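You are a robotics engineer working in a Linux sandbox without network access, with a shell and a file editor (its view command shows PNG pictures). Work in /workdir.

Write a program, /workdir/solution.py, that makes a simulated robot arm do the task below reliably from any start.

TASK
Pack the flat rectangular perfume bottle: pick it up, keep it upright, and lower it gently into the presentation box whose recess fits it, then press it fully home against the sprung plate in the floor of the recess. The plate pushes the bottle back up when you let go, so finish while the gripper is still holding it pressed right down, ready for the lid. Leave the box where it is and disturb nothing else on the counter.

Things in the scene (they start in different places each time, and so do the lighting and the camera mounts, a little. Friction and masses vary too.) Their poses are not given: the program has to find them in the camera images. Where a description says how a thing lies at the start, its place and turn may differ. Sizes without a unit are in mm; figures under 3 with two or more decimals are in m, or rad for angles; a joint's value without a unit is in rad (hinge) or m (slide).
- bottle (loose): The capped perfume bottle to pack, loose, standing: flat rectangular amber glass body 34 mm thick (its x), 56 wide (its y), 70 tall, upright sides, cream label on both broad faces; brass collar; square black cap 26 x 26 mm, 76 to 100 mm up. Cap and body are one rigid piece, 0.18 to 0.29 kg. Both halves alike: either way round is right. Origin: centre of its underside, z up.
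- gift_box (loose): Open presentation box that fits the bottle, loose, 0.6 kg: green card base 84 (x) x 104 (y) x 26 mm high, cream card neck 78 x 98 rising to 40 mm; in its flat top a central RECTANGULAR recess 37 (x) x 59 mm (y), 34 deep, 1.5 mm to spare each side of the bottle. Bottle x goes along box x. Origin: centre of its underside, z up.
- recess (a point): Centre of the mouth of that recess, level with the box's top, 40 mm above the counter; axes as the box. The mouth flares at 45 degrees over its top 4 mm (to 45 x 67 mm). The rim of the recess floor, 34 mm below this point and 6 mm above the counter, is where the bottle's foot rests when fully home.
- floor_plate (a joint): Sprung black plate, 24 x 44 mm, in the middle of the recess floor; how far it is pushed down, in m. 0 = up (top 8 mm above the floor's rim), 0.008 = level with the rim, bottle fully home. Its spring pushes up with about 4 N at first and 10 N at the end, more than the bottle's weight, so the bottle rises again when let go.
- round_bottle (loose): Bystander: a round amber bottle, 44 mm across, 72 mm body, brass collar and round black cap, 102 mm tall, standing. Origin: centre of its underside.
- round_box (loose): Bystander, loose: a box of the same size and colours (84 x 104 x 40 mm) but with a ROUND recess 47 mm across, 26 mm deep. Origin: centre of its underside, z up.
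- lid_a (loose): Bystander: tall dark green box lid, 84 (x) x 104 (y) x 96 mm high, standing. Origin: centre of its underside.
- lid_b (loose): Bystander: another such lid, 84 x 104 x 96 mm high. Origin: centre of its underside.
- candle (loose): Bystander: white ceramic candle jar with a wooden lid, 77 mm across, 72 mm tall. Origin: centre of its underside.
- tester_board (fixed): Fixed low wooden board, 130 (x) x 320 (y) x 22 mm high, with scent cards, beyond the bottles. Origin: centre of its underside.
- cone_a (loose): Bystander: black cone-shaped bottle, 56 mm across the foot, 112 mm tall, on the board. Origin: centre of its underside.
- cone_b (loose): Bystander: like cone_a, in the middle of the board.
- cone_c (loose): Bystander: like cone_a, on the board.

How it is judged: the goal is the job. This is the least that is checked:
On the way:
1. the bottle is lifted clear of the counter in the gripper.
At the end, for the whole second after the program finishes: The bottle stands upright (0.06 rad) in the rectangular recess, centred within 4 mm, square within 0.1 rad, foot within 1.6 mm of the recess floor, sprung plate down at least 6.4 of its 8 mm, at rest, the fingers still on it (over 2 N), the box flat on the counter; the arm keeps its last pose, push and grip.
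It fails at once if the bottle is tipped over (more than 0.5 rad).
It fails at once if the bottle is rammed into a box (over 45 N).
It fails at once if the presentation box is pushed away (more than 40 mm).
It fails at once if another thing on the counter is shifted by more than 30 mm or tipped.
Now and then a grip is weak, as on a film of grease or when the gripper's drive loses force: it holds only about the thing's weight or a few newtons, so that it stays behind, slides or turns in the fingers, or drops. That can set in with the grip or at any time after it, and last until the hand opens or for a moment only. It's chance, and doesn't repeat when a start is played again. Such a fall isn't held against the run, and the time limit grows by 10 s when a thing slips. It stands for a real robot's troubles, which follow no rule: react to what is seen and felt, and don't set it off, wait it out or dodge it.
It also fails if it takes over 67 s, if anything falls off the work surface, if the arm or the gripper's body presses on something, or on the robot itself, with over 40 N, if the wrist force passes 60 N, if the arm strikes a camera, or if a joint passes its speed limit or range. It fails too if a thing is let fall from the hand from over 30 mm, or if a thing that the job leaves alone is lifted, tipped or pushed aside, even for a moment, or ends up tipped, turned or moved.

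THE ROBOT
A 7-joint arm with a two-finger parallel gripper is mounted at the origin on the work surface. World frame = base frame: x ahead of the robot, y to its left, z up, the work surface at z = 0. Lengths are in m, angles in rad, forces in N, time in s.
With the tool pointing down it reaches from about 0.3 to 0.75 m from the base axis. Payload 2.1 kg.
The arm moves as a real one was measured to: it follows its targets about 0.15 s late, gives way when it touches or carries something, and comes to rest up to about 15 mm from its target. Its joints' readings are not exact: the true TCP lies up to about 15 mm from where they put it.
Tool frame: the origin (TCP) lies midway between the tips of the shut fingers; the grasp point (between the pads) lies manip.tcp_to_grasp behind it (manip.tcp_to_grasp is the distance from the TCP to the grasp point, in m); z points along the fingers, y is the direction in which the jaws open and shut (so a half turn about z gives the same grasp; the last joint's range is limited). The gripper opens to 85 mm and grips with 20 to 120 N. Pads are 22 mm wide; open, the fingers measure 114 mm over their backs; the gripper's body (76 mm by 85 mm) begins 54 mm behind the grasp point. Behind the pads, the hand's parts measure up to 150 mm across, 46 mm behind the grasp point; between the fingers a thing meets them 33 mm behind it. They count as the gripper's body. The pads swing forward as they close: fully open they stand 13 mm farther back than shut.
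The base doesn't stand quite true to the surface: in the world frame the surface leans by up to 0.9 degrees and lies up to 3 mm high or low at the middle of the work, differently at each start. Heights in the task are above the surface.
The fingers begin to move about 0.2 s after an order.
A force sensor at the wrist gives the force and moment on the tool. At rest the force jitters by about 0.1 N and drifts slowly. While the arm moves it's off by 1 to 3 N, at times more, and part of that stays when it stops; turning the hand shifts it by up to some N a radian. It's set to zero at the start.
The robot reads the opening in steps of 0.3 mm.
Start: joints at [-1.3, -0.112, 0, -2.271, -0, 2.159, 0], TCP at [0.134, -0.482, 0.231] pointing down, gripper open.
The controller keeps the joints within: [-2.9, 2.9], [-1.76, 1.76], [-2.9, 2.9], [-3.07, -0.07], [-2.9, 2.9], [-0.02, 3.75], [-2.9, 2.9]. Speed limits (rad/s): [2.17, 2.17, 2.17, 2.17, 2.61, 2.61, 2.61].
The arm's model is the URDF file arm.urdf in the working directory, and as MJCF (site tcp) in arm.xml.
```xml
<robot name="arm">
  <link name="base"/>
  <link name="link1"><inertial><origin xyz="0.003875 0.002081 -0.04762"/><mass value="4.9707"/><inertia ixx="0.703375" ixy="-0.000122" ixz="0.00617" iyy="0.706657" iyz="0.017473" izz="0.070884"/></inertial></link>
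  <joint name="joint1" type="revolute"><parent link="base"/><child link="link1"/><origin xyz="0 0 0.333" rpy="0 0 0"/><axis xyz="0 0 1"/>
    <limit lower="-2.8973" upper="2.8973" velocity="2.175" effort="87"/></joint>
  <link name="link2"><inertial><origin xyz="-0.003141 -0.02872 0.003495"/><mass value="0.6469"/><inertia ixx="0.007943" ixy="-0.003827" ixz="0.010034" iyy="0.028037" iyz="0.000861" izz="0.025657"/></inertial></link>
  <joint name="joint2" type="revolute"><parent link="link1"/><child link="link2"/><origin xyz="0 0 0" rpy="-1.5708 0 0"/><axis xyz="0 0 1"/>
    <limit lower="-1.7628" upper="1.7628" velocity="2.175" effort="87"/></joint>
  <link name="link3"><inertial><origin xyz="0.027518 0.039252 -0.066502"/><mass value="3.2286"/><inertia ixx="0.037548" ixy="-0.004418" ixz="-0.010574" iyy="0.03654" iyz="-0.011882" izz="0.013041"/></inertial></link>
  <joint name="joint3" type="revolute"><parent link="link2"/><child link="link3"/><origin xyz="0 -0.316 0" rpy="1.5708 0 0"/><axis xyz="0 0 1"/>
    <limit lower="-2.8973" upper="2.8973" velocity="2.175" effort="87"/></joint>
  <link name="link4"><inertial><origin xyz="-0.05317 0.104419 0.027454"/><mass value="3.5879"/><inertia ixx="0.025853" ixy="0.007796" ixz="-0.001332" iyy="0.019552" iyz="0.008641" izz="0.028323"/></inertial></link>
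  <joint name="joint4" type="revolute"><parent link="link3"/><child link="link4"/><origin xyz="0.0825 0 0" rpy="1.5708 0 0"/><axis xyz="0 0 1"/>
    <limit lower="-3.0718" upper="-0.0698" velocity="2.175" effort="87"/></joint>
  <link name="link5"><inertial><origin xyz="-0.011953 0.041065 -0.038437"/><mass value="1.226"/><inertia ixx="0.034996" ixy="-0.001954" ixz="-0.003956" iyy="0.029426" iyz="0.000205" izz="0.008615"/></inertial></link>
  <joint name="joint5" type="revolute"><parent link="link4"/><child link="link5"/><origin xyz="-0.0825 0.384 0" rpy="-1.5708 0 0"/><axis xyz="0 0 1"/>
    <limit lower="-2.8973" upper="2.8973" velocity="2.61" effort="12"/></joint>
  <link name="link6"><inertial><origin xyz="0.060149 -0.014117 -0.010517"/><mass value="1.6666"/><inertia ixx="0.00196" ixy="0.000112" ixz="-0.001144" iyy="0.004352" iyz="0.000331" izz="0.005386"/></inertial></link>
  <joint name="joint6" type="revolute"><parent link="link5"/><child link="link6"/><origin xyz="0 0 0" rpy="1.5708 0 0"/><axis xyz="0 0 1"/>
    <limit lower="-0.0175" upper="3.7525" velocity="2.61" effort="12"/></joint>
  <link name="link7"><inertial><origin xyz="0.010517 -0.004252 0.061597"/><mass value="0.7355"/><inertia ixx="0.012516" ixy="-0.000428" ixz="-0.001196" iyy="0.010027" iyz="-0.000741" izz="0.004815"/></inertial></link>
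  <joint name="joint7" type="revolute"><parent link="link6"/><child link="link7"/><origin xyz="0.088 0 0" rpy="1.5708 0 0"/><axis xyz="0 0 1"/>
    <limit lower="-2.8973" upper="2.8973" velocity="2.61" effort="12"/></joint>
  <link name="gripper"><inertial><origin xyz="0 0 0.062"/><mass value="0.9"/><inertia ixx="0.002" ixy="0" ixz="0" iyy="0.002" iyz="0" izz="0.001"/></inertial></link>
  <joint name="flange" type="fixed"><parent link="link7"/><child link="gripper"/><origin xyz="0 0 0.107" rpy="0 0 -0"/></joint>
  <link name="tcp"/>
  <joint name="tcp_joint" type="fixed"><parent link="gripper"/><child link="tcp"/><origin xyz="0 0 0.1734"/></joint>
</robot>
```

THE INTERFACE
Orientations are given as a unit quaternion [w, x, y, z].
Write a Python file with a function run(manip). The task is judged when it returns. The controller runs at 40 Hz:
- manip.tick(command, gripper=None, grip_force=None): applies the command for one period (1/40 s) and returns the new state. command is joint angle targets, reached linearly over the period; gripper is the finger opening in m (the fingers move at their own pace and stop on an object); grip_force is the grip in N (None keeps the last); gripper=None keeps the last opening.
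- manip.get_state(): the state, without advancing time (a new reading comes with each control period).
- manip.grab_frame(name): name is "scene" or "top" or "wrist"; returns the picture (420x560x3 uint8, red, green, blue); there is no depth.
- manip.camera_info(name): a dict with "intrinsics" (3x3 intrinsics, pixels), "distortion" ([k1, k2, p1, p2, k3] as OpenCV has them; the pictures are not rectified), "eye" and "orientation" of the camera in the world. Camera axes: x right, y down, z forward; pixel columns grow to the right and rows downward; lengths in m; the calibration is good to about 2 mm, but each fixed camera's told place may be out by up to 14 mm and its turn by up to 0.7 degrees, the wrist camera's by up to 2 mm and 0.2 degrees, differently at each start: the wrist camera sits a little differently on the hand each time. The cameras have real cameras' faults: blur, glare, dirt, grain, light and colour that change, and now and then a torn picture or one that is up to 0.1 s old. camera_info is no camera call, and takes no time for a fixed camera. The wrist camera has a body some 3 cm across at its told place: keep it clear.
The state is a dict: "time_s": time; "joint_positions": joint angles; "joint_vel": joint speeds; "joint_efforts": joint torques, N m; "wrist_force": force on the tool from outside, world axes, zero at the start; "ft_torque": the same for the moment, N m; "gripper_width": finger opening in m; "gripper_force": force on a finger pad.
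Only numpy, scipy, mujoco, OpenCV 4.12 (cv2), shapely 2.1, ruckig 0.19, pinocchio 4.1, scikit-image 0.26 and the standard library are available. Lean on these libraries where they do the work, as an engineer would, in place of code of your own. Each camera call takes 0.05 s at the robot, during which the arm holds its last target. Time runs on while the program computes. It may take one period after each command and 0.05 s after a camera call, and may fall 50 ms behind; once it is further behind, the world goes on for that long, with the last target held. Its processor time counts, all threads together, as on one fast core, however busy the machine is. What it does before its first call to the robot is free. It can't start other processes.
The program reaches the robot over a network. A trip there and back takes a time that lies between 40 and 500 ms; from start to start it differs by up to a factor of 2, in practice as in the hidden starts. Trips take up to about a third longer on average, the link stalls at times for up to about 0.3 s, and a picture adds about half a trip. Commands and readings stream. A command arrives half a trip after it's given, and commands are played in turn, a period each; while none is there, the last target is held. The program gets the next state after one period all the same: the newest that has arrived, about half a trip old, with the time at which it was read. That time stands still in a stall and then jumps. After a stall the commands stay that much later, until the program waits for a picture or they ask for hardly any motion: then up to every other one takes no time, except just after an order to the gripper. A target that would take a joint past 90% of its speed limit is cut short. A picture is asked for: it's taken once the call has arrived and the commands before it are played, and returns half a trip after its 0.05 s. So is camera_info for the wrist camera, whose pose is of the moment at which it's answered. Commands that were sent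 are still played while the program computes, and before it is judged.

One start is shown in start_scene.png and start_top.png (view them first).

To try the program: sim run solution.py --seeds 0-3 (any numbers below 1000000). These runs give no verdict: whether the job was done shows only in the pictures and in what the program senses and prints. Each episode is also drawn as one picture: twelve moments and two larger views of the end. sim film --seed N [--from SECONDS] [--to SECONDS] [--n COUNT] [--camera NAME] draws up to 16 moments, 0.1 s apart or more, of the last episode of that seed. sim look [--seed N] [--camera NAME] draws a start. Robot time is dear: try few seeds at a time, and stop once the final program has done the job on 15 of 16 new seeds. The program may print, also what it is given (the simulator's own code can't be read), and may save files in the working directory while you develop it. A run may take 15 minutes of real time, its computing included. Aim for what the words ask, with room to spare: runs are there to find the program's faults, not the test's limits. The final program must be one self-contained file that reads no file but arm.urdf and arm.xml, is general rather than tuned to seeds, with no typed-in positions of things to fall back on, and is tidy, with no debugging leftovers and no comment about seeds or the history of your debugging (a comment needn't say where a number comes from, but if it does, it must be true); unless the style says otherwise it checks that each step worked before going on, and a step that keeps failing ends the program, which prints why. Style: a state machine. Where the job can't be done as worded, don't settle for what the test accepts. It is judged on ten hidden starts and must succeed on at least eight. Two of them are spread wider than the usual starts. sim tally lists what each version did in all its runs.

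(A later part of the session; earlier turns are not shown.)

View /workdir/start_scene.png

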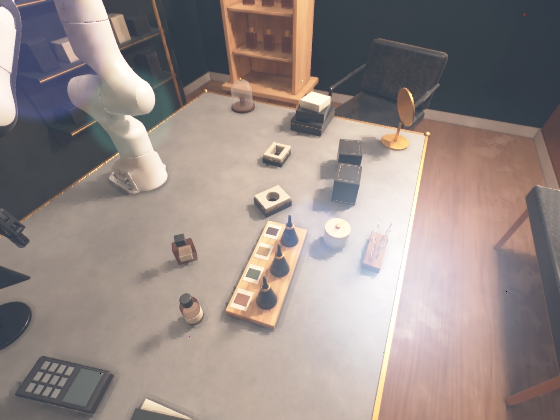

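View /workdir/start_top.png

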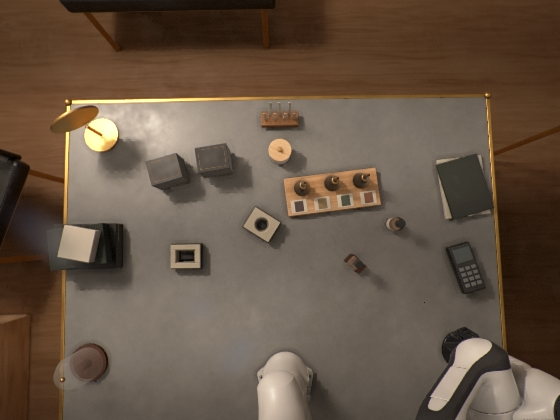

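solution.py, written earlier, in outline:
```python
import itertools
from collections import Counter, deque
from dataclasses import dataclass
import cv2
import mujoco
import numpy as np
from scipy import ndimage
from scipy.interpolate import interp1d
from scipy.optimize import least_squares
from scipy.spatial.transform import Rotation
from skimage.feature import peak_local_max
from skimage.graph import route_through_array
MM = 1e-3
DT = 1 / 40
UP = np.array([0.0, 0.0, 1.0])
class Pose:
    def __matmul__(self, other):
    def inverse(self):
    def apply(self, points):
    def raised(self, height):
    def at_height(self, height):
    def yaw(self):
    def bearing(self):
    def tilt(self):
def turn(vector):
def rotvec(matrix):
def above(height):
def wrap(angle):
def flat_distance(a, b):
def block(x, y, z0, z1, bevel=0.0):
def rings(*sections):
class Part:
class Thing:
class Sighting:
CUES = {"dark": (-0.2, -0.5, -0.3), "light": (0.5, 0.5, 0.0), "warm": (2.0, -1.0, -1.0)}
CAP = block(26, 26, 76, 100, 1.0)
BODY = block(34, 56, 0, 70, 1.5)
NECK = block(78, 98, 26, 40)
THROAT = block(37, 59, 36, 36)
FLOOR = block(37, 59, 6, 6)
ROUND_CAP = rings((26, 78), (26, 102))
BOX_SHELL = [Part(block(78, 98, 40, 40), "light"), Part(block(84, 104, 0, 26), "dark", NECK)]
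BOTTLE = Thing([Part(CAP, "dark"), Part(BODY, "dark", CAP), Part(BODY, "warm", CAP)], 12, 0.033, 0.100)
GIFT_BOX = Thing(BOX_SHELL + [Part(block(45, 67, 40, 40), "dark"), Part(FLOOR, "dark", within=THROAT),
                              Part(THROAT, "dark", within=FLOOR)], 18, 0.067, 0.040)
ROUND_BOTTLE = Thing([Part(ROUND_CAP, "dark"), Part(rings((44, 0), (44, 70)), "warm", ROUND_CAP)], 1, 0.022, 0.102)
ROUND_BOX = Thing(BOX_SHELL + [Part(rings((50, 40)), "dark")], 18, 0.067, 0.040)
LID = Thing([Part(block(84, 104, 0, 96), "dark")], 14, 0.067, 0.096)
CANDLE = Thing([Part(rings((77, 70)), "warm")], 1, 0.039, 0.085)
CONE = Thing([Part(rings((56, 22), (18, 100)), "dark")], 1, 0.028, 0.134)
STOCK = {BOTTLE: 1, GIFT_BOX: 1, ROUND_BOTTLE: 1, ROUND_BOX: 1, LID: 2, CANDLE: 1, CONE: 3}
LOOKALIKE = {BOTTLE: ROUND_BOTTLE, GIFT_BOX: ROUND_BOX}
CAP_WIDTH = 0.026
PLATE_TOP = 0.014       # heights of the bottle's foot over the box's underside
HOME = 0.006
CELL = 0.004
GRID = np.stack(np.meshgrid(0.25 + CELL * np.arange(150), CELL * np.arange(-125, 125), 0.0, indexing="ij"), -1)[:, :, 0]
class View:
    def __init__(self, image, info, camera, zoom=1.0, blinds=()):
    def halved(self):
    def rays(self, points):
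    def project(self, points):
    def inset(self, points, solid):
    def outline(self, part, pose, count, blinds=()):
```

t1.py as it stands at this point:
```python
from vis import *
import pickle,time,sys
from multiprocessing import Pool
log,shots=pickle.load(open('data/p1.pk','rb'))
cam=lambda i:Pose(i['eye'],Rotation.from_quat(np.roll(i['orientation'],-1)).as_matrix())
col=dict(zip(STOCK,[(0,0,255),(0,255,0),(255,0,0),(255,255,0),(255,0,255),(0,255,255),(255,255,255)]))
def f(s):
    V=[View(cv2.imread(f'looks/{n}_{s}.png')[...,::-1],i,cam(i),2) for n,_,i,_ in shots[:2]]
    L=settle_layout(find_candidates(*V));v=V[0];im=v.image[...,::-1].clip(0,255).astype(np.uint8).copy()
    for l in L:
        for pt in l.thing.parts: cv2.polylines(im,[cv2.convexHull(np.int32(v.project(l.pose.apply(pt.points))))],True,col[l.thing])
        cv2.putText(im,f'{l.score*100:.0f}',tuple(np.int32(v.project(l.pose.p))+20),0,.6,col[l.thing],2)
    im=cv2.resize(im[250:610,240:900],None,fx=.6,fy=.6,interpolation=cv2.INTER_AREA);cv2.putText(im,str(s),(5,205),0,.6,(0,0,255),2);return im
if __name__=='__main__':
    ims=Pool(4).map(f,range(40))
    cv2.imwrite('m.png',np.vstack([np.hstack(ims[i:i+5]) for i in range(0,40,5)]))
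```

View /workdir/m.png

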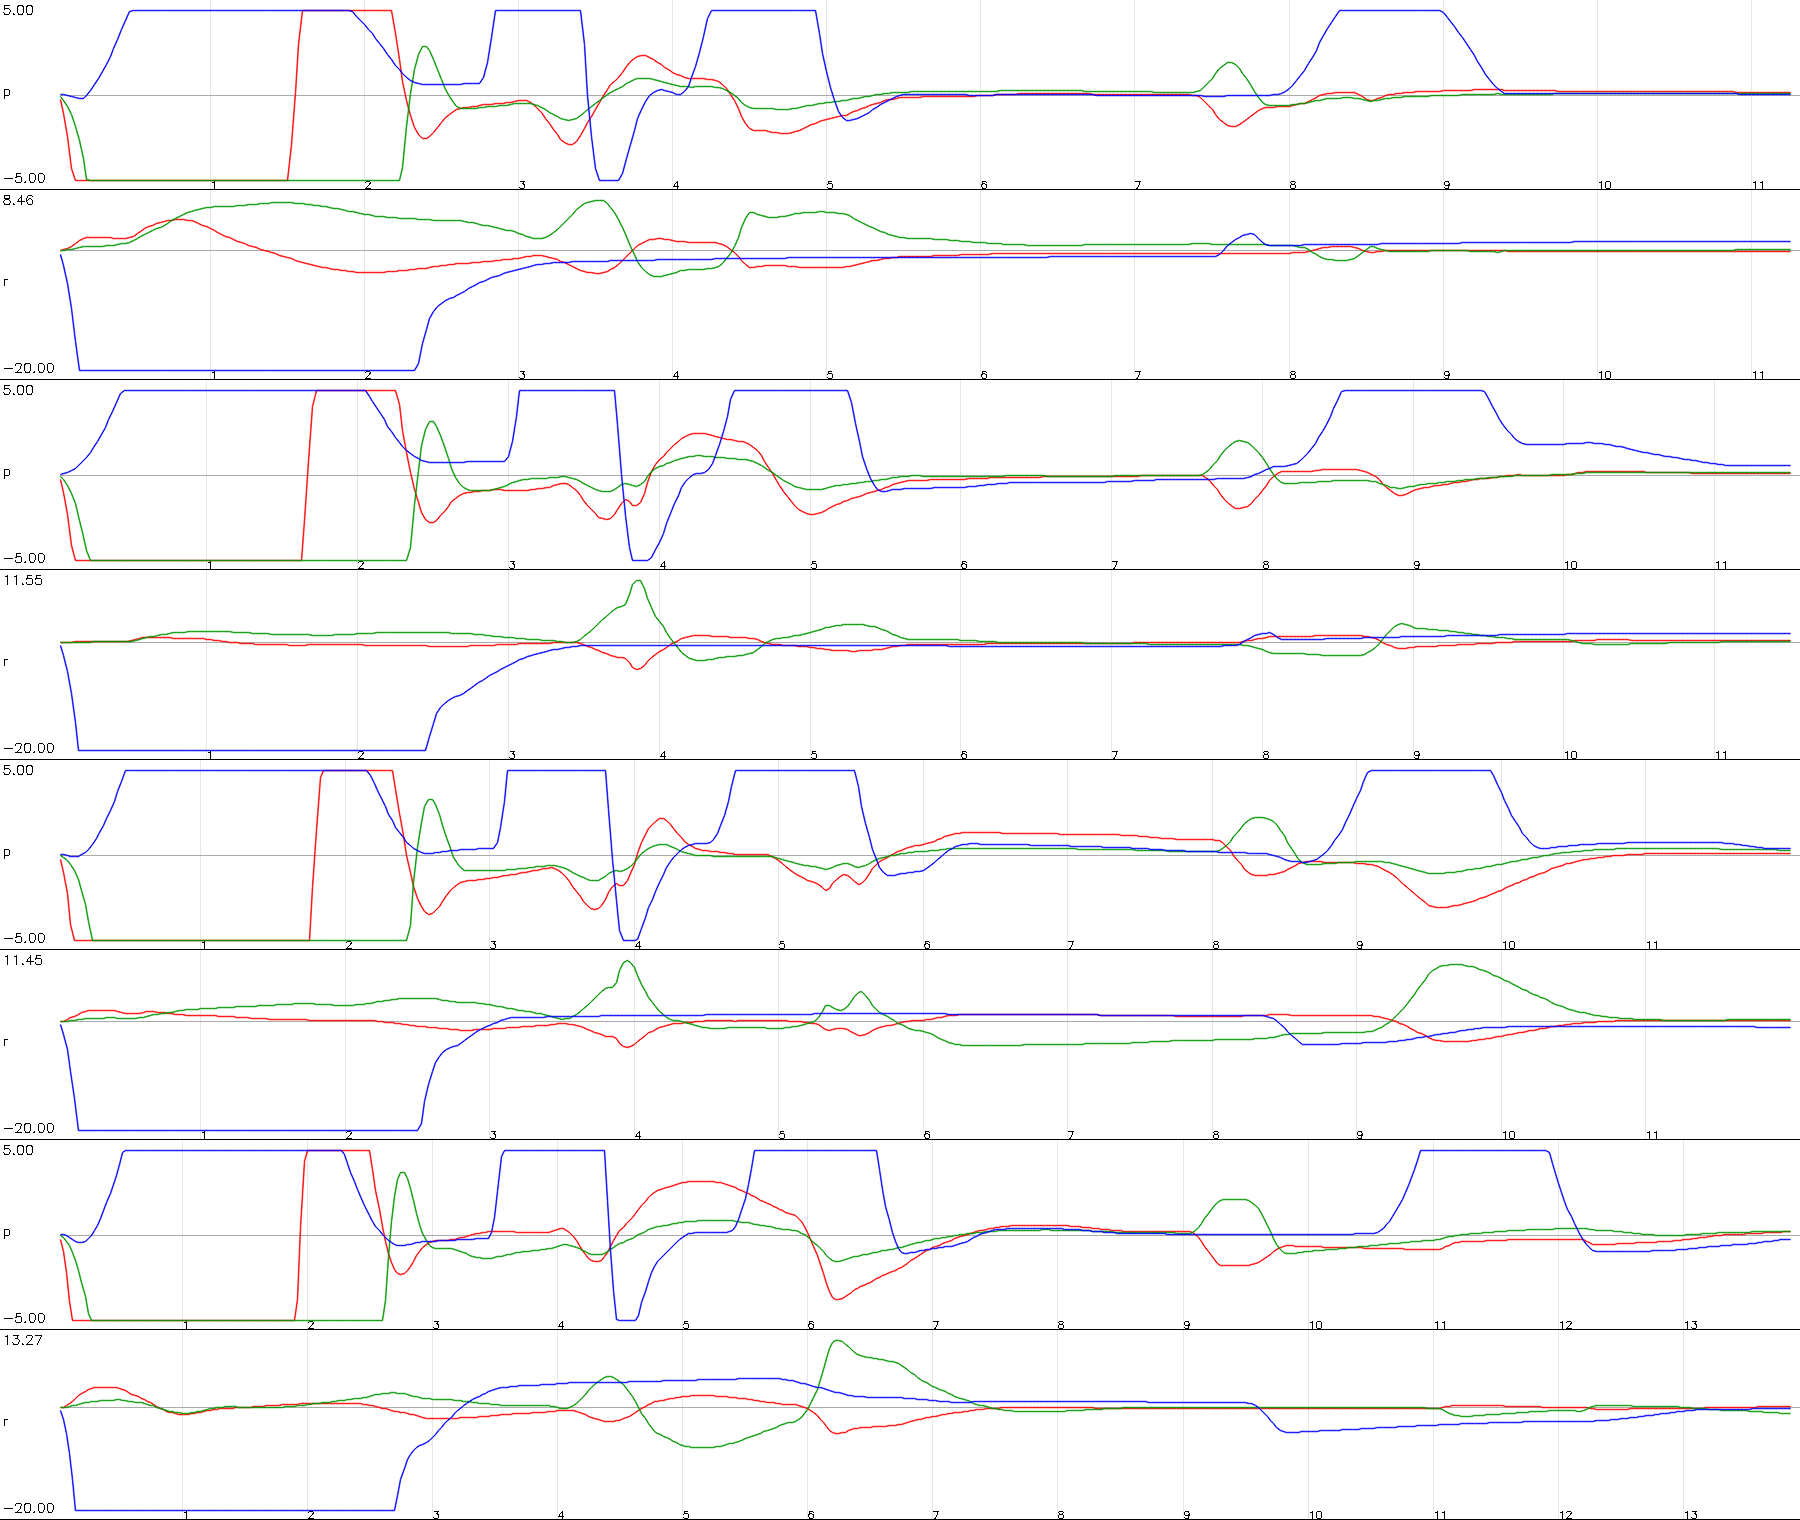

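```bash
cd /workdir; cat > draw.py <<'E'
from solution import *
def draw(v,th,pose,txt='',S=400,blinds=None):
    c=v.project(pose.apply(np.vstack([p.points for p in th.parts])));m=(c.max(0)+c.min(0))/2;r=np.ptp(c,axis=0).max()*.62;k=S/2/r
    im=cv2.warpAffine(v.image,np.array([[k,0,S/2-k*m[0]],[0,k,S/2-k*m[1]]]),(S,S),flags=cv2.INTER_CUBIC).clip(0,255).astype(np.uint8)[...,::-1].copy()
    for p in th.parts:
        for u in v.project(pose.apply(v.outline(p,pose,60,v.blinds if blinds is None else blinds)[0])): cv2.circle(im,tuple(np.int32((u-m)*k+S/2+.5)),1,(0,255,0),-1)
    cv2.putText(im,txt,(3,16),0,.55,(0,0,255),2);return im
def sheet(ims,n,fn='m.png'):
    ims=ims+[ims[0]*0]*(-len(ims)%n);cv2.imwrite(fn,np.vstack([np.hstack(ims[i:i+n]) for i in range(0,len(ims),n)]))
E
cat > t.py <<'E'
from draw import *
import pickle,time
np.set_printoptions(precision=4,suppress=True)
log,shots=pickle.load(open('data/p1.pk','rb'));ims=[]
for k,th,p in [(3,GIFT_BOX,[.432,.205,0]),(4,GIFT_BOX,[.432,.205,0])]+[(k,BOTTLE,[.433,-.063,0]) for k in (2,5,6,7,8)]+[(2,BOTTLE,[.44,-.34,0])]:
    _,f,i,s=shots[k];t=time.process_time();v=View(f,i,told_pose(i));r=v.search(th,np.array(p),.05,(-.008,.008));t=time.process_time()-t
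    w=v.search(LOOKALIKE[th],r.pose.p,.015,(r.pose.p[2],))
    print(k,round(t,2),round(r.score,2),round(w.score,2),r.pose.p,r.pose.R[:,2],r.pose.yaw);ims.append(draw(v,th,r.pose,S=480))
sheet(ims,4)
E
OMP_NUM_THREADS=1 python3 t.py
```

View /workdir/m.png

```text
3 0.14 0.94 0.69 [0.4348 0.2029 0.0104] [-0.0305 -0.0072  0.9995] 2.2339806911520546
4 0.14 0.85 0.58 [0.432  0.2049 0.0101] [-0.0376 -0.0135  0.9992] 2.2365486353551134
2 0.09 0.82 0.55 [ 0.4362 -0.0744  0.0027] [-0.0196  0.0334  0.9993] 2.408964846935837
5 0.09 0.7 0.3 [ 0.4434 -0.071  -0.0176] [0.0095 0.0498 0.9987] 2.4061237700119578
6 0.09 0.79 0.44 [ 0.4323 -0.064   0.0067] [ 0.0208 -0.0263  0.9994] 2.421341512530025
7 0.09 0.9 0.45 [ 0.4348 -0.0646  0.0045] [-0.0191  0.0112  0.9998] 2.4237346510905535
8 0.09 0.9 0.4 [ 0.4348 -0.0646  0.0045] [-0.019   0.0112  0.9998] 2.424021053165038
2 0.09 0.55 0.79 [ 0.442  -0.3826 -0.0213] [0.0159 0.0135 0.9998] 0.05490204306446257
```

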